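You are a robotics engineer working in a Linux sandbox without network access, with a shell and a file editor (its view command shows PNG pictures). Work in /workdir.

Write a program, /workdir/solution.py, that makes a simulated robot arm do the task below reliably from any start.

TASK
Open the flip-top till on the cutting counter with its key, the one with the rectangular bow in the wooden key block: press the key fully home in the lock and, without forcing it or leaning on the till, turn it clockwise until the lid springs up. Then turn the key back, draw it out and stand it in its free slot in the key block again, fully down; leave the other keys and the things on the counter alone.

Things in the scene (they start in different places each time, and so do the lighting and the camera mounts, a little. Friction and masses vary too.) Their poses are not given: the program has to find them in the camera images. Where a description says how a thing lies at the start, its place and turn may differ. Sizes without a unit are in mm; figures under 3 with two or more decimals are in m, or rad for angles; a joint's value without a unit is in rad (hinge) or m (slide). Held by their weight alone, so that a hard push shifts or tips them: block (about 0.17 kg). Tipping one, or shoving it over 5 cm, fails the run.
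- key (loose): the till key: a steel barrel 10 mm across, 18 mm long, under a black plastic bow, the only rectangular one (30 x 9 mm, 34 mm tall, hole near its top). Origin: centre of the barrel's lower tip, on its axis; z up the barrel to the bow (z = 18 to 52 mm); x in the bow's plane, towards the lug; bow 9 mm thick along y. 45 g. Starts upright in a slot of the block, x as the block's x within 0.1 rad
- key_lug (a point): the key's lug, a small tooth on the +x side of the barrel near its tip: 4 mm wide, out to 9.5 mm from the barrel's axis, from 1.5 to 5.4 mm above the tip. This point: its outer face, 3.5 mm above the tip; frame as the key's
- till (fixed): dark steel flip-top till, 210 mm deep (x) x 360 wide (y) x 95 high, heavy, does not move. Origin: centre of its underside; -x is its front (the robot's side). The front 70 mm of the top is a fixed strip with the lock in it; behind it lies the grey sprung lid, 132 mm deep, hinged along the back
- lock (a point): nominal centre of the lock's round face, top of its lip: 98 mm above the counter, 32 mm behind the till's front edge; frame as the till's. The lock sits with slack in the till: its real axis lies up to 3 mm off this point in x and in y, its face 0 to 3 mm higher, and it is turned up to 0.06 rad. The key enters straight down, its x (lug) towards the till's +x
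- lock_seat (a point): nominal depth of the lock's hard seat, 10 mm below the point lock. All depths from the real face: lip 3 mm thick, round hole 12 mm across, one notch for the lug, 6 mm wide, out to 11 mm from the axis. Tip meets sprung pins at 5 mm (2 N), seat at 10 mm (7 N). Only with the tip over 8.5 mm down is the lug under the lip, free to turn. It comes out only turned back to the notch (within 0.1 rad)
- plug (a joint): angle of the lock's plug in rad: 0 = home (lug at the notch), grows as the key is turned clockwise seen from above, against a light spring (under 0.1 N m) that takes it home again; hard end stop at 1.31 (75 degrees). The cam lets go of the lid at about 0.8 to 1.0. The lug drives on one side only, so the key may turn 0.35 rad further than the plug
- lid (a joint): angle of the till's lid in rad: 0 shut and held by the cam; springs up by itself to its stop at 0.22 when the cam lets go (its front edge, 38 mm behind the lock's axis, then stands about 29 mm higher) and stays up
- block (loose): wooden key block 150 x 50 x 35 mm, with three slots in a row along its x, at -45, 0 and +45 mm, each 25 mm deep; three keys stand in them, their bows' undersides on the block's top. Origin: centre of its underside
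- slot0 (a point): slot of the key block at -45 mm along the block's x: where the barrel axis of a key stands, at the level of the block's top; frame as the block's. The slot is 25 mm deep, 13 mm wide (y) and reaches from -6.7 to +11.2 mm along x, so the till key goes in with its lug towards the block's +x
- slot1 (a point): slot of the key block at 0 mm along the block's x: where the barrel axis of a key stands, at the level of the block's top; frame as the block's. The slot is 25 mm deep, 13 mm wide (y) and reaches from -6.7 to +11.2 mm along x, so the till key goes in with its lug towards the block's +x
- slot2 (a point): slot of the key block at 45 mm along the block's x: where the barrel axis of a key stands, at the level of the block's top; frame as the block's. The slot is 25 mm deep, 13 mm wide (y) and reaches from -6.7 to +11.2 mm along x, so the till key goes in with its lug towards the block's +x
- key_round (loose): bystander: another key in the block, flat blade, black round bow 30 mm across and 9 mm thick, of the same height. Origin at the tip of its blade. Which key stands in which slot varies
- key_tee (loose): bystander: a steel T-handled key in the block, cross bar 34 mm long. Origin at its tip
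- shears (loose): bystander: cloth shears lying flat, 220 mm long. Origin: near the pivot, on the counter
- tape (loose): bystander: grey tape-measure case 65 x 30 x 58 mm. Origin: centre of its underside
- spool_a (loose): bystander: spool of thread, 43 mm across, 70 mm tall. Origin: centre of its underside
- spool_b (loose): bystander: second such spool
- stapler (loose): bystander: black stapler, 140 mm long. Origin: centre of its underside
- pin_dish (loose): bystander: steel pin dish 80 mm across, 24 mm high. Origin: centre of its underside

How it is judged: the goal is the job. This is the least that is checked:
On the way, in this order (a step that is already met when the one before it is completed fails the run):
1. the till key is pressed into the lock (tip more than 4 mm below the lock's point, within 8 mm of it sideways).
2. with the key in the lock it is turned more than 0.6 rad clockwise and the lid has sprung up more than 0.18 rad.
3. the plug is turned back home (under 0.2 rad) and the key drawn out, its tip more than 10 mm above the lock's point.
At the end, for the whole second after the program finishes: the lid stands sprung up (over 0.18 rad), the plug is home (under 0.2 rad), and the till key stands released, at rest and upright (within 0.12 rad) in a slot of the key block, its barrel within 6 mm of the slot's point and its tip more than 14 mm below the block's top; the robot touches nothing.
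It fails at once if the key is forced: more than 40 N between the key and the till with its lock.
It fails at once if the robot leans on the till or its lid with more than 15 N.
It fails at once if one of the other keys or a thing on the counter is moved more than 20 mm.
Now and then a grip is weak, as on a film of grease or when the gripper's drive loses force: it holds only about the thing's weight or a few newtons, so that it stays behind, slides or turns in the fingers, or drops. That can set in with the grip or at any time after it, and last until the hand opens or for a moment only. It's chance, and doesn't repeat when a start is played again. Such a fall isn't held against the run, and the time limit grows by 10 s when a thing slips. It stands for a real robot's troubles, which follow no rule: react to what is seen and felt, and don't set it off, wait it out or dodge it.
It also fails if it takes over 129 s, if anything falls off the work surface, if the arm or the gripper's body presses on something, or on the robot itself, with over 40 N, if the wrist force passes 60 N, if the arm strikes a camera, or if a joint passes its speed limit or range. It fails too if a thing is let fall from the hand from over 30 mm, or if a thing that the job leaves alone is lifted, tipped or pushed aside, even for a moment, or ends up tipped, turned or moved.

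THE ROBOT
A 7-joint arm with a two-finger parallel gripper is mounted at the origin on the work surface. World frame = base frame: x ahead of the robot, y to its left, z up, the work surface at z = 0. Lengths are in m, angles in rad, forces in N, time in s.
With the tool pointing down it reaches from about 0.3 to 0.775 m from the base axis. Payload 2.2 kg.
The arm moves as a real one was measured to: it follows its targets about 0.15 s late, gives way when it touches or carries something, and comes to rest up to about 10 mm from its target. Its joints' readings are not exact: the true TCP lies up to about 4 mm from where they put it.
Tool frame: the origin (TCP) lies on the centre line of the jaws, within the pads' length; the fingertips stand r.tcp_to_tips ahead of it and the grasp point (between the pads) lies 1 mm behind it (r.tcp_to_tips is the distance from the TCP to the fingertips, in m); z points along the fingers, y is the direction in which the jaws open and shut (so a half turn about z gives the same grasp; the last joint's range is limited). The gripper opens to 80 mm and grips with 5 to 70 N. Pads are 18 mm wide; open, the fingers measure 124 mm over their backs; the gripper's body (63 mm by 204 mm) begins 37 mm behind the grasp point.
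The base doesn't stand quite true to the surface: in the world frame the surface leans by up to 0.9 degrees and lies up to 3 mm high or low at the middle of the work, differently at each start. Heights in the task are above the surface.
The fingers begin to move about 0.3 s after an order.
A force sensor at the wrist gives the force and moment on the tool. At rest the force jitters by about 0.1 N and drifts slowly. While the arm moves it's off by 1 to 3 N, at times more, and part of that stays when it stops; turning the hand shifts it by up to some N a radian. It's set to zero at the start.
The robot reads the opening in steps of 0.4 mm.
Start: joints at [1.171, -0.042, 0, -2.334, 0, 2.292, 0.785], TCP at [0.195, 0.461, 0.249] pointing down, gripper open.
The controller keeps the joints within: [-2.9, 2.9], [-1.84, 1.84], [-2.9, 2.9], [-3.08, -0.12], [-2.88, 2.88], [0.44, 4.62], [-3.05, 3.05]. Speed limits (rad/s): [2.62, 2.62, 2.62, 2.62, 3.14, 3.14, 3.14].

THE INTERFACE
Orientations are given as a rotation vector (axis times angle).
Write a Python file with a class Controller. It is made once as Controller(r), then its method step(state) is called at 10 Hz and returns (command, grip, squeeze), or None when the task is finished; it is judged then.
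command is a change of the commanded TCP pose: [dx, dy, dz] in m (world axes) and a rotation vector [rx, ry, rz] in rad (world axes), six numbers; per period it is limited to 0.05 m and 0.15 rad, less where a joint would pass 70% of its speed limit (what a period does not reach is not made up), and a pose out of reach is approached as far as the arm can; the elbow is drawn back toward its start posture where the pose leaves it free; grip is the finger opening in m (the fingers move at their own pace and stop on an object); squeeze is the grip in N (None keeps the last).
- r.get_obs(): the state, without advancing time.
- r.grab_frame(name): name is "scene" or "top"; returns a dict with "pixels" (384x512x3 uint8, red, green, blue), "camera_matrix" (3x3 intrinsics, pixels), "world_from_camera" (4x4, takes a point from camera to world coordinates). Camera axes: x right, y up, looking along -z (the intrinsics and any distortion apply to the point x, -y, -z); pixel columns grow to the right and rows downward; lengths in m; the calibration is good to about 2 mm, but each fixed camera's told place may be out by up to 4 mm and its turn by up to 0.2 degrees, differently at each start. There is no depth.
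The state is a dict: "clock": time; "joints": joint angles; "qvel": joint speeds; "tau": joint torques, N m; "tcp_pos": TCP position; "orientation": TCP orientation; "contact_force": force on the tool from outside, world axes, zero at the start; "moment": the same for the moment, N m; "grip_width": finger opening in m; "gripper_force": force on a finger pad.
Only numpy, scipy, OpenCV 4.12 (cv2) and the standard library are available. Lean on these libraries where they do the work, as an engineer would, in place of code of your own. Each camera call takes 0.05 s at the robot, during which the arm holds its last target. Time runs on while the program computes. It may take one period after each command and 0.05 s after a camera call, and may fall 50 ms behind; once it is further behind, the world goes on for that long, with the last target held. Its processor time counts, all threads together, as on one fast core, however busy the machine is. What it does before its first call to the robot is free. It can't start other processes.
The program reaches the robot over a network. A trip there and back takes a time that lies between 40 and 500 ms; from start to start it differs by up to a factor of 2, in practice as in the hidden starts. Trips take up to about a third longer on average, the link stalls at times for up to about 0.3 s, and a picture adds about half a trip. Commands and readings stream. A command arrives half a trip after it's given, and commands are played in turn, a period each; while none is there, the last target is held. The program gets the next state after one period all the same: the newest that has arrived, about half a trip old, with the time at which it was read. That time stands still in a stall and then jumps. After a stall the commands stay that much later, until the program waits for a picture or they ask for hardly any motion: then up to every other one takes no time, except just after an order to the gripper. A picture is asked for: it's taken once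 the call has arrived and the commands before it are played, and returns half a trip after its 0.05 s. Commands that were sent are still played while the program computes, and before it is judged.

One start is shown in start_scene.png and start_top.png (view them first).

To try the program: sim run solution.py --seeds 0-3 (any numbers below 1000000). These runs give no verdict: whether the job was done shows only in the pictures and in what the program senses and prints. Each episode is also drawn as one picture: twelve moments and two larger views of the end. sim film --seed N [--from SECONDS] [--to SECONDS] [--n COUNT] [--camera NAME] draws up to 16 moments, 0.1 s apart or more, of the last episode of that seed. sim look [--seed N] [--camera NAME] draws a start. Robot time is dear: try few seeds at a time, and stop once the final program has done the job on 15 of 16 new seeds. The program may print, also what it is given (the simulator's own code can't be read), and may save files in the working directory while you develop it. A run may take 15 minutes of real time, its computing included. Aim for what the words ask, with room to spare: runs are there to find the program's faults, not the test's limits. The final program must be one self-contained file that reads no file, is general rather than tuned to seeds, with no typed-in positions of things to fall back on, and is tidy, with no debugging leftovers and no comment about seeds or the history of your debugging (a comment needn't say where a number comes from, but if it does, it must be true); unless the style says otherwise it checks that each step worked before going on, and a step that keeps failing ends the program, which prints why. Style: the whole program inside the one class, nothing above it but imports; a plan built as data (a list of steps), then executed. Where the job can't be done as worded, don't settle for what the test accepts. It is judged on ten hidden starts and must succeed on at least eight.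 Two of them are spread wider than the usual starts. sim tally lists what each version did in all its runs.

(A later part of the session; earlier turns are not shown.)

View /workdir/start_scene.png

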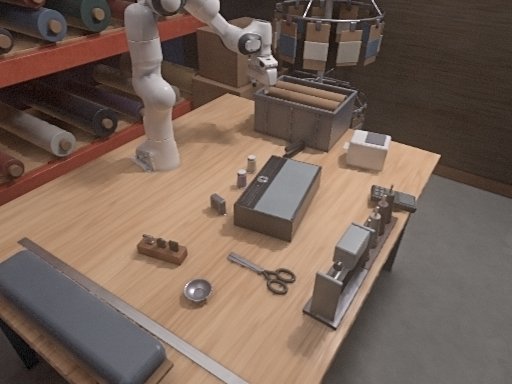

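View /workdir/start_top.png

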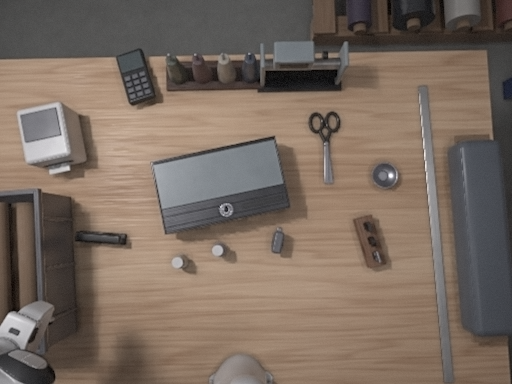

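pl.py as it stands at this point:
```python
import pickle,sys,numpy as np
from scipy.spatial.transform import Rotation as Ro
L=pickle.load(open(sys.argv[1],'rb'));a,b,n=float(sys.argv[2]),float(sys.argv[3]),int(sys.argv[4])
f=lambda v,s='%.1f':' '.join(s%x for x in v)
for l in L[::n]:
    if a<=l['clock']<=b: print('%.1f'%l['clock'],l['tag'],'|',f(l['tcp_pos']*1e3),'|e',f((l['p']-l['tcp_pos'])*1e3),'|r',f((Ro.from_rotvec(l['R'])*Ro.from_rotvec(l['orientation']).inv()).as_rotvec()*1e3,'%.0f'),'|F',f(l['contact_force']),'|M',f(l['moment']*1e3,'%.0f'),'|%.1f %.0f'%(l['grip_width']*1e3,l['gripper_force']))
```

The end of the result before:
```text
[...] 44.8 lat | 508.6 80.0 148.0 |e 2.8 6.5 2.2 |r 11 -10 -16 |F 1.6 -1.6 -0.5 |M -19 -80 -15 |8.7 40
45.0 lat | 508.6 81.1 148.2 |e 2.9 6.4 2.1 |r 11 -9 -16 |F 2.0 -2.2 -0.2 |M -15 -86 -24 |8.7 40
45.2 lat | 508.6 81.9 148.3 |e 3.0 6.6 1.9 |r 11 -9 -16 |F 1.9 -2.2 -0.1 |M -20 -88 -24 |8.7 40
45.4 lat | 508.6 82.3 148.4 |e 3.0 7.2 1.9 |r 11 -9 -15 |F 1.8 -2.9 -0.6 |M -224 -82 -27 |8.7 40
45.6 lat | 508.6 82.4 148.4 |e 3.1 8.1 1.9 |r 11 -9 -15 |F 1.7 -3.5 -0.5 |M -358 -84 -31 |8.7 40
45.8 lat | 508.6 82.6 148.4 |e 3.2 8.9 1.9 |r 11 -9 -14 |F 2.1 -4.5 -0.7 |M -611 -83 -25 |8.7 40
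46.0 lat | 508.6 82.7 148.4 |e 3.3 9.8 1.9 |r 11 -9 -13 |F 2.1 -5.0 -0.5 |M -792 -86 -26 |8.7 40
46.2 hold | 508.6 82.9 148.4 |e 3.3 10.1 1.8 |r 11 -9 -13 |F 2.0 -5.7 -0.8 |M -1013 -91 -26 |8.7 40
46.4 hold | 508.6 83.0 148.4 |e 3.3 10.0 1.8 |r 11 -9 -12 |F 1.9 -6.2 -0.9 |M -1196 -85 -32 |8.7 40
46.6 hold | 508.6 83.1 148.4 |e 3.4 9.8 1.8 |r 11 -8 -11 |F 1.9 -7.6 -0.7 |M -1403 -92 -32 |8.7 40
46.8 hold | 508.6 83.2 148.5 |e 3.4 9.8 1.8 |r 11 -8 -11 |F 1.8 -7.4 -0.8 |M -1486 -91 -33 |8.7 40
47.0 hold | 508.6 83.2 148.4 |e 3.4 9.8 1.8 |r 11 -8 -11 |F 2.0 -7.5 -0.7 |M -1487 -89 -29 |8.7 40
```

```bash
cd /workdir; (cd data; mv s0.pkl t; mv s1.pkl s0.pkl; mv t s1.pkl); cat > kin.py <<'E'
import numpy as np,pickle
from scipy.spatial.transform import Rotation as Ro
DH=[(0,.333,0),(0,0,-1),(0,.316,1),(.0825,0,1),(-.0825,.384,-1),(0,0,1),(.088,0,1)]
def fk(q,L=.2104):
    R=np.eye(3);p=np.zeros(3);A=[];O=[]
    for (a,d,t),x in zip(DH,q):
        p=p+R[:,0]*a;R=R@Ro.from_euler('XZ',[t*np.pi/2,x]).as_matrix();p=p+R[:,2]*d;A.append(R[:,2]);O.append(p)
    p=p+R[:,2]*L;A=np.array(A)
    return p,Ro.from_matrix(R)*Ro.from_euler('z',-np.pi/4),np.vstack([np.cross(A,p-np.array(O)).T,A.T])
if __name__=='__main__':
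    np.set_printoptions(precision=1,suppress=True,linewidth=200)
    L=pickle.load(open('logs/e1.pkl','rb'))
    for l in L[::150]:
        p,R,J=fk(l['joints']);print((p-l['tcp_pos'])*1e3,(R*Ro.from_rotvec(l['orientation']).inv()).as_rotvec()*1e3)
    for i in list(range(45,150,4))+list(range(175,440,6)):
        l=L[i];c=L[i-6];J=fk(l['joints'])[2]
        e=np.r_[c['p']-l['tcp_pos'],(Ro.from_rotvec(c['R'])*Ro.from_rotvec(l['orientation']).inv()).as_rotvec()]
        print('%.1f'%l['clock'],l['tag'],np.linalg.pinv(J)@e*1e3,(L[i+1]['joints']-L[i-1]['joints'])*5e3,'%.2f'%l['joints'][2])
E
python3 kin.py
```

```text
[0.  0.  0.8] [0. 0. 0.]
[-0.   0.   0.8] [-0.  0.  0.]
[-0.   0.   0.8] [-0.  0.  0.]
[-0.   0.   0.8] [-0.  0.  0.]
5.9 go2 [-25.1  42.9  25.9  41.2  46.9   2.6 -37.9] [-427.7  416.7  163.6  384.2  193.3   -0.  -215.5] -0.46
6.3 go2 [-23.8  21.7  23.   33.1  29.7 -13.  -28.3] [-304.5  213.9  187.4  250.2    3.6   -0.   -10.2] -0.38
6.7 go2 [-11.1  12.8   5.4  21.7   5.1 -13.3 -13.9] [-135.    -0.   145.3   21.6   -7.2    0.1    0.1] -0.32
7.1 go2 [-0.5  7.6 -3.6 15.6 -3.8 -9.6  4.6] [-98.4   0.   95.9  11.  -69.2   0.1  17.6] -0.28
7.5 fix [ 1.3  2.4 -5.  10.  -3.9 -5.9  7.6] [-85.7   0.1  84.6   8.4 -69.2  -0.   46. ] -0.24
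8.0 fix [ 1.8  3.1 -5.5 11.5 -4.5 -9.6  9. ] [-80.    0.   67.5  32.4 -77.2  -0.   61.1] -0.21
8.3 fix [  1.7   2.   -5.5  10.8  -4.6 -10.    8.2] [-69.6   0.1  70.3   4.7 -57.1   0.   40. ] -0.18
8.7 fix [ 2.1 -0.  -5.6  8.7 -4.8 -8.7  8.2] [-58.1  -0.1  58.2   3.9 -46.4   0.   31.4] -0.16
9.1 fix [ 2.7 -5.2 -6.   3.9 -5.  -8.1  8.5] [-46.9  -2.   45.5   0.8 -39.9   0.1  30.2] -0.14
9.5 fix [ 2.8 -6.2 -6.   2.6 -5.2 -7.6  8.2] [-43.8  -2.5  43.7   0.  -34.3  -0.   23.1] -0.12
9.9 down [ 2.9 -6.2 -6.1  2.4 -5.3 -7.   8.4] [-31.2  -1.7  31.2   0.1 -24.5   0.   16.4] -0.10
10.3 down [ 2.9 -2.6 -6.   2.7 -5.3 -3.   8.4] [-23.2   0.   23.6  -0.1 -14.6  -0.1   9.6] -0.09
10.7 down [ 2.6 15.7 -5.2  9.3 -4.2 19.9  7.9] [-25.7  59.6  26.5  -0.5 -12.   18.    8.1] -0.08
11.2 down [ 2.  16.2 -4.8 14.6 -3.  20.1  7. ] [-23.4  74.1  25.5  -0.1 -12.8  78.1   9. ] -0.07
11.6 down [ 1.6 19.3 -4.4 18.9 -2.2 17.6  6.4] [-16.4  17.2  16.6   0.  -13.9  21.8   9.5] -0.06
11.9 close [ 1.7 19.4 -4.5 18.4 -2.3 17.2  6.4] [-10.6   0.   10.3   0.3 -10.4  -0.    7.1] -0.05
12.3 close [ 1.7 19.2 -4.5 18.3 -2.4 17.3  6.4] [-10.8   0.   10.5   0.3 -10.6  -0.    7.3] -0.05
12.7 close [ 1.7 19.1 -4.6 18.2 -2.4 17.4  6.4] [-9.9  0.   9.5  0.3 -9.8  0.1  6.7] -0.05
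13.1 close [ 2.  19.  -4.4 17.6 -2.4 16.9  6.6] [-6.7 -0.   7.5  0.  -7.8 -0.1  5.8] -0.04
13.5 close [ 1.9 18.9 -4.4 17.6 -2.3 17.   6.5] [-6.8 -0.1  6.7  0.1 -6.5 -0.1  4.3] -0.04
13.9 lift [ 1.9 18.8 -4.4 17.5 -2.4 17.   6.5] [-4.6 -0.1  4.5  0.2 -4.4  0.   3. ] -0.04
14.3 lift [ 2.  11.4 -4.9 14.1 -2.8 11.1  6.6] [-2.7 -0.2  3.2 31.3 -5.4  0.1  4.7] -0.04
14.8 lift [  3.1 -14.3  -6.2  -3.   -4.8 -24.5   8.1] [  -5.8 -159.2    0.8    0.   -10.7  -74.     3.9] -0.03
15.1 lift [  4.1 -15.1  -7.4  -8.2  -8.3 -25.   10.6] [  -3.3 -147.7    1.2   -0.1   -6.3 -150.6    2.8] -0.03
15.5 lift [  4.4 -14.1  -7.5  -4.3 -11.5 -26.9  12.9] [  -4.  -172.7    3.     0.1   -6.9 -174.     3.7] -0.03
15.9 lift [  4.1  -8.1  -7.2   3.3 -13.2 -27.7  14.2] [ -3.8 -65.7   3.4   0.1  -3.6 -69.1   2.1] -0.03
16.3 tolock [  4.1  -7.9  -7.1   4.8 -13.3 -27.3  14.4] [-2.1  0.   2.2  0.  -1.3 -1.   0.8] -0.03
18.9 tolock [ 10.8  29.   -3.5  22.9 -28.4  16.6  37.8] [202.8  89.1   1.7  95.9 -36.9  -0.1 219.2] 0.26
19.6 tolock [  5.5  14.3  -4.8  12.2 -19.9  12.4  19.2] [ 90.4   0.  -91.    2.4  -0.    0.1  -0.1] 0.23
20.1 fix [ 2.3 12.7 -2.4 11.1 -7.6 12.7 10.5] [ 58.5   0.1 -57.5   1.4  -0.    0.1  -0. ] 0.19
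20.7 fix [ 2.6 19.9 -2.7 13.9 -6.4 22.3 14.8] [ 57.6  30.3 -57.9  27.7  -0.   16.    0. ] 0.15
21.3 free [ 0.8 14.5 -0.7 10.2  2.  20.8  8.9] [ 47.3   0.  -46.8   0.6   0.   -0.   -0. ] 0.13
21.9 free [-0.8 17.1  0.9 12.8  8.7 19.   3.5] [ 29.6  10.4 -31.3  15.6   0.1   0.1   0.1] 0.10
22.5 free [-2.1 17.   2.1 14.2 13.2 15.  -1.1] [ 20.4  11.4 -21.3  14.8   0.   -0.1   0.1] 0.08
23.1 free [-3.  17.6  2.8 16.4 14.6 11.  -5.1] [ 22.5  15.6 -24.1  20.9   5.7  -0.    0. ] 0.07
23.8 free [-3.6 16.   3.5 15.5 15.4  7.5 -8.7] [ 15.   10.7 -15.8  13.4   4.2  -0.   -0. ] 0.06
24.3 free [ -4.   13.5   3.9  12.4  15.8   8.3 -10.7] [ 25.3   0.  -24.2   0.1   7.8  -0.   -0.1] 0.05
24.9 free [ -4.2   5.    4.1  -0.1  16.1  12.4 -11.2] [12.2 -0.1 -9.9 -1.   3.7  0.   0. ] 0.04
25.5 free [ -4.3  -3.4   4.2  -8.3  16.4  16.6 -11.3] [10.1 -0.  -7.8 -8.4  3.  -0.   0. ] 0.04
26.1 free [ -4.3 -11.8   4.5 -18.5  16.9  20.7 -11.2] [ 7.7 -0.  -6.8 -0.9  0.8  0.1  0.1] 0.03
26.7 free [ -4.4 -13.2   4.7 -20.4  17.4  21.5 -11.9] [11.5  0.1 -9.1  0.   1.9 -0.1  0. ] 0.03
27.4 free [ -3.4 -11.8   4.3 -18.3  17.1  20.7  -6.8] [ 5.8 -0.1 -2.2  0.   0.6 -0.   0. ] 0.03
27.9 free [ -1.8 -10.1   4.  -15.7  16.1  19.8  -0.2] [11.6 -0.1 -1.3  0.   2.1 -0.   0. ] 0.03
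28.4 free [ -0.1  -8.3   3.7 -13.   14.8  18.8   6.4] [0. 0. 0. 0. 0. 0. 0.] 0.03
29.1 free [ -1.1  -7.4   1.7 -11.6  13.4  18.3   7.9] [ 5.4  0.1 -5.5  0.   2.4  0.1 -0.1] 0.03
29.7 free [ -2.1  -8.4   1.9 -12.9  13.8  18.8   3.7] [  0.    0.  -10.2  -0.    2.1  -0.1  -0. ] 0.02
30.3 free [ -3.8 -10.    2.4 -15.6  14.5  19.8  -4.2] [  0.   -0.8 -16.4   0.1  -0.1  -0.    0.1] 0.02
30.9 free [ -6.1 -11.7   2.5 -18.2  16.   20.8 -11.9] [ 0.   0.  -9.4 -0.1 -0.  -0.  -0.1] 0.01
31.6 side [ -7.3 -13.1   3.3 -20.3  17.4  21.6 -18.6] [-0.  -0.1 -3.4 -0.1 -0.   0.1 -0.1] 0.01
32.1 side [ -7.4 -13.4   3.9 -20.8  18.   22.  -20.9] [  0.1  -6.  -27.3  -8.7   0.1  -0.   -1.8] 0.01
32.7 side [-11.9 -21.    4.5 -24.1  24.3  29.2 -36.3] [ -77.    -4.2  -33.5  -46.8    7.6   13.8 -113.6] -0.02
33.3 touch [ -9.5 -18.9   4.9 -21.6  23.4  28.4 -31.1] [ 0.1  0.1 -0.1 -1.   0.   1.5  0. ] -0.03
33.9 touch [ -9.5 -17.8   5.  -21.4  23.4  29.3 -31. ] [ 0.1  0.  -0.  -6.1 -0.1  6.6 -0. ] -0.03
34.4 touch [ -9.6 -11.2   5.1 -17.9  23.5  31.6 -31.1] [ -1.2   0.    0.  -11.   -0.1  13.5   0. ] -0.03
35.1 touch [ -9.5  -4.5   5.5 -13.7  23.8  32.2 -31.2] [-0.2 -0.1 -0.1 -1.5 -0.   3.4 -0. ] -0.03
35.8 hold [ -9.5   2.1   5.6 -13.3  23.9  36.8 -31.2] [-0.2  0.1  0.  -1.5 -0.   4.1 -0. ] -0.03
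36.4 hold [ -9.5   7.7   5.7 -13.   24.   40.8 -31.2] [-0.  -0.  -0.1 -0.2  0.   0.4  0. ] -0.03
36.9 drag [ -9.5   7.7   5.7 -12.9  24.   40.4 -31.2] [ 0.   0.1  0.1 -0.2  0.   0.1  0. ] -0.03
37.5 drag [ -7.9   8.4   6.5 -11.7  23.6  39.3 -28.1] [ 0.   0.   2.5 -1.3  0.   6.9 -0.1] -0.03
38.1 drag [ -6.2  10.    6.4  -8.5  22.5  34.  -21.7] [ 0.   0.2  7.5 -0.5 -0.   2.6  0.1] -0.02
38.8 up [ -5.9  10.2   6.4  -8.1  22.3  33.7 -20.6] [-0.1 -0.   0.  -0.1 -0.   0.   0.1] -0.02
39.3 up [ -5.9   6.2   6.4  -7.7  22.3  29.3 -20.7] [ 0.  -0.   0.   0.  -0.2 -0.  -0.1] -0.02
39.9 up [ -5.9   2.3   6.4  -7.4  22.3  25.  -20.8] [-0.  -0.   0.1  0.1  0.   0.1 -0. ] -0.02
40.5 up [ -5.8  -1.7   6.4  -7.1  22.3  20.6 -20.8] [ 0.  -0.4  0.1  0.1 -0.   0.1 -0. ] -0.02
41.1 up [ -6.1  -5.6   6.1  -6.8  22.3  16.2 -20.8] [ 0.  -0.3  1.  -0.   0.  -0.1  0.1] -0.02
41.7 lat [ -6.4  -9.4   5.7  -6.4  22.2  11.9 -20.8] [ 0.  -0.   4.3  0.1  0.  -0.   0.1] -0.02
42.3 lat [ -5.1  -7.9   5.1  -4.2  20.9  11.  -14.2] [-0.  -0.   7.3  0.3  0.  -0.   0.1] -0.01
42.9 lat [-3.7 -6.2  4.5 -2.1 19.6 10.2 -7.6] [-0.  -0.1  8.1  0.6 -0.   0.  -0.1] -0.01
43.5 lat [-2.2 -4.6  4.1 -0.4 18.3  9.3 -1. ] [ 0.1  0.   8.9  2.1 -0.1  0.   0. ] -0.01
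44.1 lat [-0.6 -3.   3.8  1.  17.   8.4  5.3] [ 0.   0.   7.1  1.6 -0.  -0.   4. ] -0.00
44.8 lat [ 0.4 -1.2  3.8  2.6 15.6  7.5  7.4] [ 6.1 -0.   2.7  1.7  0.1 -0.1  9. ] 0.00
45.4 lat [ 0.7  0.5  3.9  4.2 15.3  6.7  7.8] [ 3.9 -0.1  0.3  0.7  0.   0.   7.3] 0.00
```

```bash
cd /workdir; cat > fr.py <<'E'
from kin import *
import sys
np.set_printoptions(precision=2,suppress=True,linewidth=200)
L=pickle.load(open(sys.argv[1],'rb'));dl=int(sys.argv[2])
Kq=np.diag([40,30,50,25,35,25,10.]);Kx=np.diag([750]*3+[15]*3)
T=[];V=[]
for i in range(10,len(L)-2):
    l=L[i];c=L[i-dl];J=fk(l['joints'])[2]
    if l['tag'] in('hold','drag','up') or abs(l['contact_force'][2])>1.2:continue
    e=np.r_[c['p']-l['tcp_pos'],(Ro.from_rotvec(c['R'])*Ro.from_rotvec(l['orientation']).inv()).as_rotvec()]
    v=(L[i+1]['joints']-L[i-1]['joints'])*5
    if np.linalg.norm((J@v)[:3])>.03 or np.linalg.norm(L[i-dl+2]['p']-L[i-dl-2]['p'])>.012:continue
    T.append(J.T@Kx@e+Kq@np.linalg.pinv(J)@e);V.append(v)
T=np.array(T);V=np.array(V)
for j in range(7):
    print(j+1,*[(int(m.sum()),np.percentile(T[m,j],[10,50,90])) if m.any() else None for m in(V[:,j]>.003,V[:,j]<-.003)],np.percentile(T[abs(V[:,j])<.0005,j],[2,98]))
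E
python3 fr.py logs/e1.pkl 7
```

```text
1 (80, array([-0.04,  0.17,  0.31])) (72, array([-0.99, -0.92, -0.85])) [-0.62  0.76]
2 (31, array([-0.09,  0.28,  0.32])) (5, array([-2.42, -2.22, -1.6 ])) [-2.37  0.42]
3 (104, array([-1.52, -1.34,  0.71])) (75, array([-0.28,  0.49,  0.59])) [0.07 2.51]
4 (54, array([1.77, 2.06, 2.25])) (22, array([0.29, 0.61, 0.84])) [0.05 2.84]
5 (26, array([0.71, 0.72, 0.74])) (68, array([-0.22, -0.14, -0.09])) [-0.77  0.96]
6 (18, array([1.2 , 1.31, 1.78])) (3, array([-1.06, -0.99, -0.96])) [0.24 1.71]
7 (86, array([0.16, 0.18, 0.31])) (2, array([-0.42, -0.42, -0.42])) [-0.43  0.34]
```

```bash
cd /workdir; cat > mot.py <<'E'

    # ------------------------------------------------------------------ servo

    def jacobian(self):
        axes, origins = [], []
        frame, origin = np.eye(3), np.zeros(3)
        for (a, d, twist), angle in zip(self.LINKS, self.state["joints"]):
            origin = origin + frame[:, 0] * a
            frame = frame @ Rotation.from_euler("XZ", [twist * np.pi / 2, angle]).as_matrix()
            origin = origin + frame[:, 2] * d
            axes.append(frame[:, 2])
            origins.append(origin)
        return np.hstack([np.cross(axes, self.pose[:3] - np.array(origins)), axes]).T

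    @staticmethod
    def attitude(pose):
        """A pose is x, y, z, the lean about world x and y, and the yaw of the downward hand."""
        return Rotation.from_euler("zyx", pose[:2:-1]) * Rotation.from_euler("x", np.pi)

    def sense(self, state):
        self.fresh = self.state is None or state["clock"] > self.state["clock"]
        self.state = state
        hand = Rotation.from_rotvec(state["orientation"]) * Rotation.from_euler("x", np.pi)
        self.pose = np.r_[state["tcp_pos"], hand.as_euler("zyx")[::-1]]
        # Sideways forces are taken from the moment, which is far steadier than the force.
        mx, my, mz = state["moment"]
        self.loads.append([-my / self.LEVER, mx / self.LEVER, state["contact_force"][2], mz])

    def servo(self):
        """The command that takes the hand to self.goal in spite of sag and joint friction."""
        past = np.array(self.aims)
        recent = past[:round(self.lag) + 4]
        speed = np.linalg.norm(np.diff(recent[:, :3], axis=0), axis=1) / self.PERIOD
        if self.fresh and speed.min() > 0.05:
            seen = np.argmin(np.linalg.norm(past[:, :3] - self.sag[:3] - self.pose[:3], axis=1))
            self.lag += 0.2 * (np.clip(seen, 2, 14) - self.lag)
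        if self.fresh:
            # What an uncertain lag could explain is not counted as an error.
            error = recent[-6:] - self.pose - self.sag
            error = np.clip(0, error.min(axis=0), error.max(axis=0))
            self.sag += (0.25 if speed.max() < 0.06 else 0) * error * self.tracked
            self.sag = np.clip(self.sag, -self.SAG_LIMIT, self.SAG_LIMIT)
        aim = self.goal + self.sag
        jacobian = self.jacobian()
        advance = np.linalg.pinv(jacobian) @ (aim - past[0])
        self.drag = np.clip(self.drag + advance / self.REVERSAL, -1, 1)
        self.aims.appendleft(aim)
        stiffness = jacobian.T @ self.TOOL_STIFFNESS @ jacobian + self.JOINT_STIFFNESS
        target = aim + jacobian @ np.linalg.solve(stiffness, self.FRICTION * self.drag)
        turn = self.attitude(target) * self.attitude(self.sent).inv()
        command = np.r_[target[:3] - self.sent[:3], turn.as_rotvec()]
        self.sent = target
        return command

    # ------------------------------------------------------------------ motions

    def load(self, samples=1):
        """Force on the hand (x, y, z) and torque about the vertical, since the last tare."""
        return np.mean(list(self.loads)[-samples:], axis=0) - self.zero

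    def tare(self):
        self.zero = self.zero + self.load(4)

    def wait(self, seconds):
        for _ in range(round(seconds / self.PERIOD)):
            yield

    def catch_up(self, extra=0.0):
        """Waits until the readings show the effect of the last command."""
        yield from self.wait((self.lag + 1) * self.PERIOD + extra)
        while not self.fresh:
            yield

    def ramp(self, seconds):
        count = max(2, round(seconds / self.PERIOD))
        return (1 - np.cos(np.pi * np.arange(1, count + 1) / count)) / 2

    def glide(self, position, yaw=None, speed=0.04):
        start = self.goal.copy()
        change = np.r_[position, 0, 0, start[5] if yaw is None else yaw] - start
        for share in self.ramp(max(np.linalg.norm(change[:3]) / speed, abs(change[5]) / 0.7)):
            self.goal = start + share * change
            yield

    def swing(self, position, yaw, speed):
        """A long move, on an arc around the base."""
        start, end = (np.array([np.hypot(p[0], p[1]), np.arctan2(p[1], p[0]), p[2], a])
                      for p, a in ((self.goal, self.goal[5]), (position, yaw)))
        distance = np.linalg.norm(position - self.goal[:3])
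        for share in self.ramp(0.6 + max(distance / speed, abs(end[3] - start[3]))):
            radius, bearing, z, angle = start + share * (end - start)
            self.goal = np.array([radius * np.cos(bearing), radius * np.sin(bearing), z,
                                  0, 0, angle])
            yield

    def settle(self, tolerance, patience=2.5):
        yield from self.catch_up()
        for _ in self.wait(patience):
            error = abs(self.goal - self.pose)
            if error[:3].max() < tolerance and error[3:].max() < 0.012:
                return
            yield

    def touch(self, direction, distance, speed, force):
        """Creeps along a direction; returns the pose at which it met something, or None."""
        for i in range(round(distance / speed / self.PERIOD + self.lag) + 3):
            if -self.load()[:3] @ direction > force:
                return self.pose.copy()
            if i * speed * self.PERIOD < distance:
                self.goal[:3] += direction * speed * self.PERIOD
            yield
            while not self.fresh:
                yield
        return None
E
cat > consts.py <<'E'

    PERIOD = 0.1
    UP = np.array([0.0, 0.0, 1.0])
    LEVER = 0.245  # from the point that moments are given about to the key's tip
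    # Modified Denavit-Hartenberg table: a, d, twist in quarter turns.
    LINKS = ((0, 0.333, 0), (0, 0, -1), (0, 0.316, 1), (0.0825, 0, 1),
             (-0.0825, 0.384, -1), (0, 0, 1), (0.088, 0, 1))
    TOOL_STIFFNESS = np.diag([750.0, 750, 750, 15, 15, 15])
    JOINT_STIFFNESS = np.diag([40.0, 30, 50, 25, 35, 25, 10])
    FRICTION = np.array([0.8, 0.95, 0.8, 0.75, 0.35, 0.6, 0.2])  # N m that are made up for
    REVERSAL = np.array([0.3, 0.5, 0.3, 0.5, 2, 1.5, 2]) * 1e-3  # joint travel to build it up
    SAG_LIMIT = np.array([0.012, 0.012, 0.012, 0.05, 0.05, 0.05])
E
cat > e2_tail.py <<'E'

    def __init__(s,r):
        from collections import deque
        s.r=r;s.state=None;s.log=[];s.grip=.032;s.sq=40;s.tag='';s.loads=deque(maxlen=10);s.zero=np.zeros(4)
        s.sense(r.get_obs());s.goal=s.pose.copy();s.sent=s.pose.copy();s.aims=deque([s.pose.copy()]*20,maxlen=20)
        s.lag=6.;s.sag=np.zeros(6);s.drag=np.zeros(7);s.tracked=np.ones(6);s.g=s.run()
    def step(s,st):
        s.sense(st)
        try: next(s.g)
        except StopIteration:
            import pickle;pickle.dump(s.log,open('/workdir/logs/e2.pkl','wb'));return None
        c=s.servo()
        s.log.append(dict(st,p=s.sent[:3].copy(),R=s.attitude(s.sent).as_rotvec(),tag=s.tag,goal=s.goal.copy(),pose=s.pose,load=s.load(),sag=s.sag.copy(),lag=s.lag))
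        return c,s.grip,s.sq
    def run(s):
        F={}
        for n in('top','scene'):
            F[n]=s.r.grab_frame(n);F[n]['pixels']=np.float32(F[n]['pixels'])
        till,yaw=s.find_till(F['top']);lock=s.find_lock(F['top'],till,yaw)
        a=s.fit_block(F['top'],s.find_block(F['top']),[0]);pa=min(a.values(),key=lambda v:v[1])[0]
        b=s.fit_block(F['scene'],pa,np.arange(-3,4)*.005)
        o=min(a,key=lambda o:a[o][1]*b[o][1]);P=.65*a[o][0]+.35*b[o][0]
        key=np.r_[P[:2],.035]+s.turned(P[2])[:,0]*s.SLOTS[o.index('rect')];Z=s.UP
        print(key,lock,yaw)
        s.tag='go';yield from s.swing(key+.17*Z,P[2],.33)
        yield from s.glide(key+.055*Z,speed=.1);s.tag='set';yield from s.settle(.002);s.tare()
        s.tag='dn';yield from s.touch(-Z,.033,.025,3);c=yield from s.touch(-Z,.03,.008,1.5);print(c)
        s.tag='up';yield from s.glide(np.r_[key[:2],c[2]+.007]);yield from s.settle(.001);s.tare()
        s.tag='close'
        for w in np.arange(.026,.006,-.0005): s.grip=w;yield
        s.grip=0;yield from s.catch_up(.4)
        s.tag='lift';yield from s.glide(s.goal[:3]+.025*Z,speed=.02);yield from s.glide(np.r_[key[:2],.165],speed=.08)
        s.tag='go';R=s.turned(yaw);yield from s.swing(lock+R@[0,-.036,.055],yaw,.2);s.tag='set';yield from s.settle(.002);s.tare()
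        s.tag='dn';c=yield from s.touch(-Z,.04,.008,1.2);print(c)
        lock[2]=c[2]+.0015
        for an in np.radians([-110,-90,-68,-45,-22,0,22,45,68,90,110]):
            d=R@[np.cos(an),np.sin(an),0]
            s.tag='mv';yield from s.glide(lock+.035*d,speed=.025);s.tag='set';yield from s.settle(.0007);s.tare()
            s.tag='pr';c=yield from s.touch(-d,.022,.006,.8)
            if c is not None:
                yield;yield;yield
                print(np.degrees(an).round(),((c[:3]+s.attitude(c).apply([0,0,.033])+.033*Z-lock)@R*1e3).round(2).tolist(),(s.load()[:3]@R).round(2),s.load()[3].round(3))
            s.tag='bk';yield from s.glide(lock+.035*d,speed=.025)
E
(sed '/#VIS/r consts.py' vis.py; cat mot.py e2_tail.py) > e2.py; sim run e2.py --seeds 0; cat > pl.py <<'E'
import pickle,sys,numpy as np
L=pickle.load(open(sys.argv[1],'rb'));a,b,n=float(sys.argv[2]),float(sys.argv[3]),int(sys.argv[4])
if isinstance(L,dict):L=L['log']
f=lambda v,s='%.1f':' '.join(s%x for x in v)
for l in L[::n]:
    e=(l['pose']-l['goal'])*1e3
    if a<=l['clock']<=b: print('%.1f'%l['clock'],l['tag'],f(l['tcp_pos']*1e3),'%.2f'%l['pose'][5],'e',f(e[:3]),'r',f(e[3:],'%.0f'),'F',f(l['load'][:3]),'%.0f'%(l['load'][3]*1e3),'g%.1f %.0f'%(l['grip_width']*1e3,l['gripper_force']))
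E
python3 pl.py logs/e2.pkl 7 48 4
```

```text
seed 0: ran (114.77 s, 0.81 s of it while the program computed)
  peaks (forces smoothed over 0.04 s; joint_speed as a share of its limit): {'wrist_N': 9.24, 'joint_speed': 0.26}
  printed:
    [ 0.44661318 -0.39244954  0.035     ] [0.50678726 0.09924046 0.0995    ] -0.08473849091360908
    [ 0.44558065 -0.39301892  0.04504867 -0.00194351  0.00553689 -0.17036768]
    [ 0.50341611  0.06570386  0.13338582 -0.00165621 -0.00398282 -0.07273399]
    -110.0 [-7.16, -16.69, 0.02] [-0.71 -2.22  0.46] -0.005
    -90.0 [-0.05, -18.32, 0.05] [ 0.08 -2.08 -0.29] 0.0
    -68.0 [5.76, -16.44, -0.41] [ 0.57 -1.92 -0.15] -0.009
    -45.0 [12.67, -13.11, -0.14] [ 1.25 -1.74 -1.34] -0.009
    -22.0 [29.8, -12.5, -0.69] [ 1.24 -1.01  0.45] -0.008
    0.0 [14.24, -0.4, -0.54] [ 1.66 -0.66 -1.66] 0.0
    22.0 [14.47, 5.97, -0.97] [ 1.96  0.45 -1.64] -0.007
    45.0 [12.09, 9.89, 0.05] [ 1.05  1.41 -0.34] 0.012
    68.0 [5.68, 12.43, 0.0] [ 0.33  0.91 -0.2 ] -0.002
    90.0 [0.43, 13.93, 0.06] [0.07 1.35 0.26] -0.003
    110.0 [-5.09, 13.68, 0.09] [-0.6   1.43  0.1 ] 0.002
seed 0 drawn, picture: /workdir/pics/film_18_0.png
1 run
7.2 set 444.3 -387.9 86.7 -0.17 e -2.3 4.6 -3.3 r 12 -6 -4 F 0.2 -0.2 -0.2 -22 g32.1 0
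7.6 dn 450.0 -392.7 92.3 -0.15 e 3.4 -0.3 9.8 r -10 -1 16 F 0.1 0.2 0.1 4 g32.1 0
8.0 dn 448.7 -392.8 89.8 -0.16 e 2.1 -0.4 17.3 r -7 4 5 F 0.3 0.1 0.0 3 g32.1 0
8.4 dn 443.6 -391.3 78.3 -0.17 e -3.0 1.1 15.8 r 13 3 -5 F 0.1 -0.0 0.3 -1 g32.1 0
8.8 dn 444.7 -390.6 68.9 -0.17 e -1.9 1.8 13.9 r 17 0 -3 F 0.0 -0.1 -0.6 1 g32.1 0
9.2 dn 446.7 -391.0 58.6 -0.16 e 0.1 1.4 3.6 r 0 8 9 F 0.2 0.1 -0.0 -2 g32.1 0
9.6 dn 446.4 -393.6 56.2 -0.16 e -0.2 -1.2 2.8 r -7 9 3 F 0.1 0.0 0.5 -7 g32.1 0
10.0 dn 446.5 -394.4 55.3 -0.17 e -0.1 -1.9 5.1 r -1 -6 -5 F 0.1 0.0 0.2 4 g32.1 0
10.4 dn 447.4 -391.7 52.8 -0.17 e 0.8 0.8 5.8 r 6 -7 -3 F 0.1 0.0 -0.3 9 g32.1 0
10.8 dn 446.7 -391.3 49.6 -0.16 e 0.1 1.1 5.8 r -1 5 5 F 0.2 0.1 0.1 3 g32.1 0
11.2 dn 446.3 -391.8 46.2 -0.17 e -0.3 0.6 5.6 r -4 8 -1 F 0.2 0.1 0.1 4 g32.1 0
11.6 up 445.5 -393.0 44.9 -0.17 e -1.1 -0.6 -7.1 r 2 2 -7 F -0.8 1.1 3.8 23 g32.1 2
12.0 up 445.6 -393.1 45.0 -0.17 e -1.0 -0.7 -7.1 r 4 -1 -9 F -0.3 -0.1 0.6 -1 g32.1 0
12.4 up 448.6 -394.9 52.3 -0.17 e 2.0 -2.5 0.2 r -6 -7 1 F 0.0 0.1 -0.1 6 g32.1 0
12.8 up 448.6 -394.8 52.3 -0.16 e 2.0 -2.4 0.2 r -7 -7 3 F 0.1 0.1 0.3 4 g32.1 0
13.2 up 448.1 -393.8 51.5 -0.16 e 1.5 -1.3 -0.5 r -6 -5 4 F 0.1 0.1 0.0 1 g32.1 0
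13.6 up 448.0 -393.3 51.2 -0.16 e 1.4 -0.8 -0.8 r -5 -5 1 F 0.1 0.0 0.3 4 g32.1 0
14.0 up 448.0 -393.3 51.2 -0.17 e 1.4 -0.8 -0.8 r -5 -5 -3 F 0.1 0.1 0.3 2 g32.1 0
14.4 up 447.1 -394.1 51.1 -0.17 e 0.5 -1.7 -0.9 r -4 -5 -5 F 0.0 0.0 -0.4 -2 g32.1 0
14.8 close 447.6 -393.5 51.0 -0.17 e 0.9 -1.0 -1.1 r 0 -8 -6 F -0.0 -0.0 -0.2 -2 g32.1 0
15.2 close 448.1 -392.7 51.4 -0.16 e 1.5 -0.2 -0.7 r -3 -5 5 F -0.0 -0.0 -0.3 6 g32.1 0
15.6 close 447.6 -392.4 51.7 -0.16 e 1.0 0.0 -0.4 r -3 -1 10 F 0.1 0.0 0.0 1 g26.5 0
16.0 close 446.1 -393.1 51.6 -0.16 e -0.5 -0.6 -0.4 r -1 1 3 F 0.0 0.0 0.1 3 g23.8 0
16.4 close 445.9 -392.9 51.7 -0.17 e -0.7 -0.4 -0.3 r -0 2 -5 F 0.0 0.0 -0.1 0 g21.9 0
16.8 close 446.8 -392.1 52.0 -0.17 e 0.2 0.4 -0.1 r -0 1 -6 F 0.0 0.1 -0.4 7 g19.7 0
17.2 close 446.3 -392.6 52.0 -0.17 e -0.3 -0.2 -0.1 r 1 0 -8 F 0.1 0.0 -0.2 7 g17.8 0
17.6 close 446.4 -392.5 52.0 -0.17 e -0.2 -0.0 -0.1 r 1 -0 -7 F 0.0 -0.0 -0.2 11 g15.5 0
18.0 close 446.9 -391.9 52.0 -0.17 e 0.3 0.5 -0.1 r 2 -1 -6 F -0.0 -0.1 0.2 4 g13.6 0
18.4 close 446.9 -392.0 52.1 -0.17 e 0.3 0.4 0.0 r 2 -1 -7 F 0.0 -0.6 0.6 2 g12.1 0
18.8 close 446.7 -392.3 52.1 -0.17 e 0.1 0.2 0.1 r 1 -1 -7 F -0.1 -0.7 0.6 3 g9.8 0
19.2 close 446.7 -392.3 52.1 -0.17 e 0.1 0.2 0.0 r 1 -1 -4 F -0.0 -0.3 -0.2 6 g8.7 40
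19.6 close 446.7 -392.3 52.1 -0.17 e 0.1 0.1 0.1 r 1 -0 -2 F 0.1 -0.0 -0.5 2 g8.7 40
20.0 lift 446.6 -392.4 52.1 -0.16 e -0.0 0.0 -3.1 r -2 2 4 F 0.1 0.0 -0.1 3 g8.7 40
20.4 lift 446.6 -392.5 52.2 -0.16 e -0.0 -0.0 -13.9 r -2 2 4 F 0.0 0.1 -0.5 0 g8.7 40
20.8 lift 447.4 -393.9 59.7 -0.16 e 0.8 -1.4 -15.9 r -4 -1 3 F 0.0 0.1 -0.6 3 g8.7 40
21.2 lift 447.0 -393.8 71.0 -0.16 e 0.4 -1.4 -13.0 r -4 -1 3 F 0.0 0.1 -0.0 1 g8.7 40
21.6 lift 445.9 -392.9 77.1 -0.16 e -0.7 -0.4 -50.2 r -2 1 3 F 0.0 0.0 -0.9 2 g8.7 40
22.0 lift 447.9 -394.0 102.1 -0.16 e 1.3 -1.5 -61.1 r -3 -2 3 F 0.1 0.0 -0.7 10 g8.7 40
22.4 go 447.6 -393.3 152.9 -0.16 e -5.8 -12.3 -11.8 r -2 -2 1 F 0.0 0.0 0.1 -1 g8.7 40
22.8 go 446.3 -391.8 164.0 -0.16 e -32.9 -60.4 0.4 r 0 -1 -8 F -0.0 -0.0 -0.9 -1 g8.7 40
23.2 go 458.1 -370.9 163.0 -0.15 e -51.6 -121.9 1.4 r 9 0 -12 F -0.1 -0.2 -0.4 3 g8.7 40
23.6 go 486.7 -312.4 162.1 -0.14 e -41.5 -163.4 2.6 r 19 8 -18 F 0.0 -0.2 -1.0 3 g8.7 40
24.0 go 515.3 -227.8 159.9 -0.12 e -12.9 -174.9 2.6 r 20 15 -18 F 0.2 -0.1 -0.4 1 g8.7 40
24.4 go 530.3 -124.0 157.6 -0.11 e 14.2 -144.1 2.0 r 17 19 -13 F 0.3 -0.0 -0.9 3 g8.7 40
24.8 go 526.3 -36.3 155.6 -0.09 e 20.9 -94.8 1.0 r 14 21 -7 F 0.2 0.0 -2.4 -0 g8.7 40
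25.2 set 514.4 25.1 154.4 -0.08 e 10.6 -38.2 -0.1 r 10 21 3 F 0.1 0.1 -0.4 10 g8.7 40
25.6 set 501.5 64.3 153.8 -0.07 e -2.2 1.0 -0.7 r 6 18 10 F 0.1 0.2 -0.8 4 g8.7 40
26.0 set 500.2 65.8 153.9 -0.08 e -3.6 2.4 -0.6 r 3 15 9 F 0.1 0.0 -0.1 5 g8.7 40
26.4 set 500.2 65.5 153.8 -0.08 e -3.5 2.1 -0.7 r -0 14 9 F 0.1 0.1 -0.7 6 g8.7 40
26.8 set 501.9 61.0 154.0 -0.08 e -1.9 -2.4 -0.5 r -4 8 1 F 0.1 0.1 -0.5 9 g8.7 40
27.2 set 502.6 59.0 154.0 -0.09 e -1.2 -4.4 -0.5 r -6 6 -2 F 0.1 0.1 -0.7 10 g8.7 40
27.6 dn 503.0 64.3 154.8 -0.08 e -0.8 0.9 2.7 r -4 5 4 F -0.0 0.1 0.4 6 g8.7 40
28.0 dn 502.9 65.4 154.8 -0.09 e -0.8 2.0 5.9 r 0 5 -3 F -0.1 0.0 0.2 4 g8.7 40
28.4 dn 502.7 60.6 153.2 -0.10 e -1.0 -2.8 7.5 r 1 0 -14 F 0.0 -0.1 0.6 -5 g8.7 40
28.8 dn 502.4 60.9 150.4 -0.10 e -1.4 -2.4 6.3 r -0 -2 -13 F -0.1 -0.0 -0.0 -7 g8.7 40
29.2 dn 501.5 66.5 147.5 -0.09 e -2.2 3.2 6.6 r -0 1 -1 F -0.1 0.1 -0.1 4 g8.7 40
29.6 dn 502.7 65.9 146.2 -0.08 e -1.0 2.5 8.5 r -1 2 3 F -0.1 -0.0 0.2 -2 g8.7 40
30.0 dn 504.1 60.8 142.3 -0.08 e 0.3 -2.6 7.8 r -3 3 2 F -0.0 -0.1 -0.0 -1 g8.7 40
30.4 dn 504.3 60.3 138.1 -0.08 e 0.6 -3.0 6.8 r -2 -1 2 F -0.1 -0.0 0.2 -7 g8.7 40
30.8 dn 503.5 65.4 135.4 -0.07 e -0.3 2.0 7.3 r -2 -3 12 F -0.1 0.1 0.2 -1 g8.7 40
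31.2 mv 503.4 65.7 133.3 -0.07 e 2.6 1.3 4.8 r -2 -4 12 F -0.3 -0.2 2.1 0 g8.7 40
31.6 mv 504.8 63.2 133.2 -0.08 e 12.7 -4.2 -1.6 r 1 -4 1 F -0.7 0.9 5.4 4 g8.7 40
32.0 set 504.1 64.5 133.3 -0.09 e 12.0 -3.0 -1.6 r 3 -4 -2 F 0.6 -0.5 3.7 -11 g8.7 40
32.4 set 495.2 68.7 133.3 -0.08 e 3.1 1.2 -1.6 r 5 3 3 F 0.3 -0.5 3.7 -10 g8.7 40
32.8 set 495.2 68.6 133.3 -0.08 e 3.1 1.1 -1.6 r 5 3 3 F 0.2 0.1 4.1 2 g8.7 40
33.2 set 494.2 68.2 133.4 -0.08 e 2.2 0.8 -1.5 r 4 3 -0 F 0.2 0.1 1.7 -2 g8.7 40
33.6 set 491.6 67.7 133.4 -0.09 e -0.5 0.2 -1.5 r 4 -3 -2 F 0.1 -0.0 0.8 -5 g8.7 40
34.0 set 490.9 67.6 133.4 -0.09 e -1.1 0.1 -1.5 r 3 -3 -2 F 0.0 -0.1 0.6 -3 g8.7 40
34.4 pr 492.8 68.0 134.8 -0.09 e 0.3 -0.6 -0.1 r 4 -7 -2 F -0.0 0.0 0.0 -4 g8.7 40
34.8 pr 493.4 68.0 135.2 -0.09 e 0.0 -2.2 0.3 r 4 -8 -2 F -0.0 -0.0 0.3 -3 g8.7 40
35.2 pr 492.9 70.5 135.6 -0.08 e -1.4 -1.9 0.7 r 3 -4 2 F -0.0 0.1 -0.2 -3 g8.7 40
35.6 pr 493.3 72.9 135.8 -0.08 e -2.0 -1.6 0.9 r 3 -1 2 F -0.0 0.0 0.4 5 g8.7 40
36.0 pr 494.3 74.4 135.4 -0.08 e -2.1 -2.3 0.5 r 3 -1 0 F -0.0 0.0 0.4 3 g8.7 40
36.4 pr 495.4 76.6 135.2 -0.09 e -2.0 -2.4 0.3 r 3 -1 -0 F 0.0 0.0 -0.1 7 g8.7 40
36.8 pr 496.3 78.5 135.2 -0.09 e -2.1 -2.6 0.3 r 3 -0 -1 F -0.0 0.0 -0.1 2 g8.7 40
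37.2 pr 497.2 80.6 135.1 -0.09 e -2.2 -2.7 0.2 r 3 0 -1 F 0.0 0.0 0.1 4 g8.7 40
37.6 pr 498.2 82.9 135.0 -0.09 e -2.2 -2.5 0.1 r 3 0 -1 F -0.0 -0.0 -0.3 -5 g8.7 40
38.0 pr 498.4 83.2 134.9 -0.09 e -2.3 -2.7 0.0 r 2 3 -3 F -0.7 -1.7 0.2 -4 g8.7 40
38.4 bk 498.5 83.4 134.9 -0.09 e 2.1 6.6 0.0 r 1 5 -4 F -1.1 -2.4 0.5 2 g8.7 40
38.8 bk 497.7 80.5 133.9 -0.09 e 5.7 13.0 -1.0 r 0 5 -9 F 0.1 0.1 0.2 7 g8.7 40
39.2 mv 493.5 68.7 133.4 -0.10 e -9.2 4.0 -1.5 r -3 3 -14 F 0.1 0.1 0.2 2 g8.7 40
39.6 set 497.4 66.1 136.4 -0.09 e -6.4 1.8 1.5 r -2 -6 -8 F -0.1 0.1 0.8 3 g8.7 40
40.0 set 504.9 63.4 135.9 -0.09 e 1.0 -1.0 1.0 r -2 -7 -3 F 0.0 0.1 -0.2 1 g8.7 40
40.4 set 504.9 63.4 134.8 -0.09 e 1.1 -1.0 -0.0 r -3 -2 -1 F -0.0 0.1 0.1 4 g8.7 40
40.8 pr 504.4 64.0 134.4 -0.08 e 0.5 -0.9 -0.5 r -3 -1 -0 F -0.0 -0.0 -0.2 2 g8.7 40
41.2 pr 504.0 64.0 134.1 -0.08 e -0.0 -3.4 -0.7 r -3 -1 1 F -0.0 -0.0 -0.1 11 g8.7 40
41.6 pr 504.6 66.3 134.8 -0.08 e 0.4 -3.4 -0.1 r -2 -2 5 F -0.0 -0.0 -0.2 5 g8.7 40
42.0 pr 504.7 68.1 135.2 -0.08 e 0.2 -4.0 0.3 r -1 -1 9 F -0.0 0.0 -0.1 5 g8.7 40
42.4 pr 504.4 70.4 135.3 -0.08 e -0.3 -4.2 0.4 r -1 0 10 F -0.0 -0.0 -0.4 6 g8.7 40
42.8 pr 504.5 72.8 135.1 -0.08 e -0.4 -4.1 0.2 r -1 1 6 F -0.0 -0.0 -0.5 3 g8.7 40
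43.2 pr 504.7 75.1 135.0 -0.08 e -0.4 -4.2 0.1 r -1 0 4 F -0.0 -0.1 -0.1 1 g8.7 40
43.6 pr 505.0 77.5 135.0 -0.08 e -0.3 -4.2 0.1 r -0 0 3 F -0.0 -0.0 -0.1 6 g8.7 40
44.0 pr 505.1 79.7 135.0 -0.08 e -0.4 -4.4 0.1 r -0 0 3 F -0.1 -0.0 0.4 5 g8.7 40
44.4 pr 505.2 81.1 134.9 -0.08 e -0.3 -3.6 0.1 r -0 1 0 F -0.1 -1.5 -0.3 0 g8.7 40
44.8 bk 505.2 81.3 134.9 -0.09 e 0.5 6.7 0.0 r -1 2 -1 F -0.2 -2.8 0.1 -2 g8.7 40
45.2 bk 504.6 80.7 134.4 -0.09 e 0.8 16.3 -0.5 r -1 3 -2 F 0.0 -0.0 -0.1 14 g8.7 40
45.6 mv 503.7 69.8 133.5 -0.10 e -12.2 4.1 -1.4 r -3 6 -11 F 0.0 0.1 0.6 -1 g8.7 40
46.0 set 506.5 65.5 135.7 -0.09 e -10.6 -0.3 0.8 r -2 -1 -8 F -0.1 0.0 -0.2 8 g8.7 40
46.4 set 517.4 66.9 136.0 -0.09 e 0.3 1.1 1.1 r -2 -7 -2 F 0.0 -0.0 -0.4 7 g8.7 40
46.8 set 517.4 66.9 135.4 -0.08 e 0.3 1.1 0.5 r -2 -4 -0 F -0.0 -0.0 0.0 6 g8.7 40
47.2 pr 517.5 66.4 134.7 -0.08 e 0.6 0.1 -0.2 r -2 -1 0 F 0.0 -0.0 -0.1 3 g8.7 40
47.6 pr 517.5 66.4 134.7 -0.08 e 1.3 -2.3 -0.2 r -0 -1 0 F -0.0 -0.0 -0.1 2 g8.7 40
```

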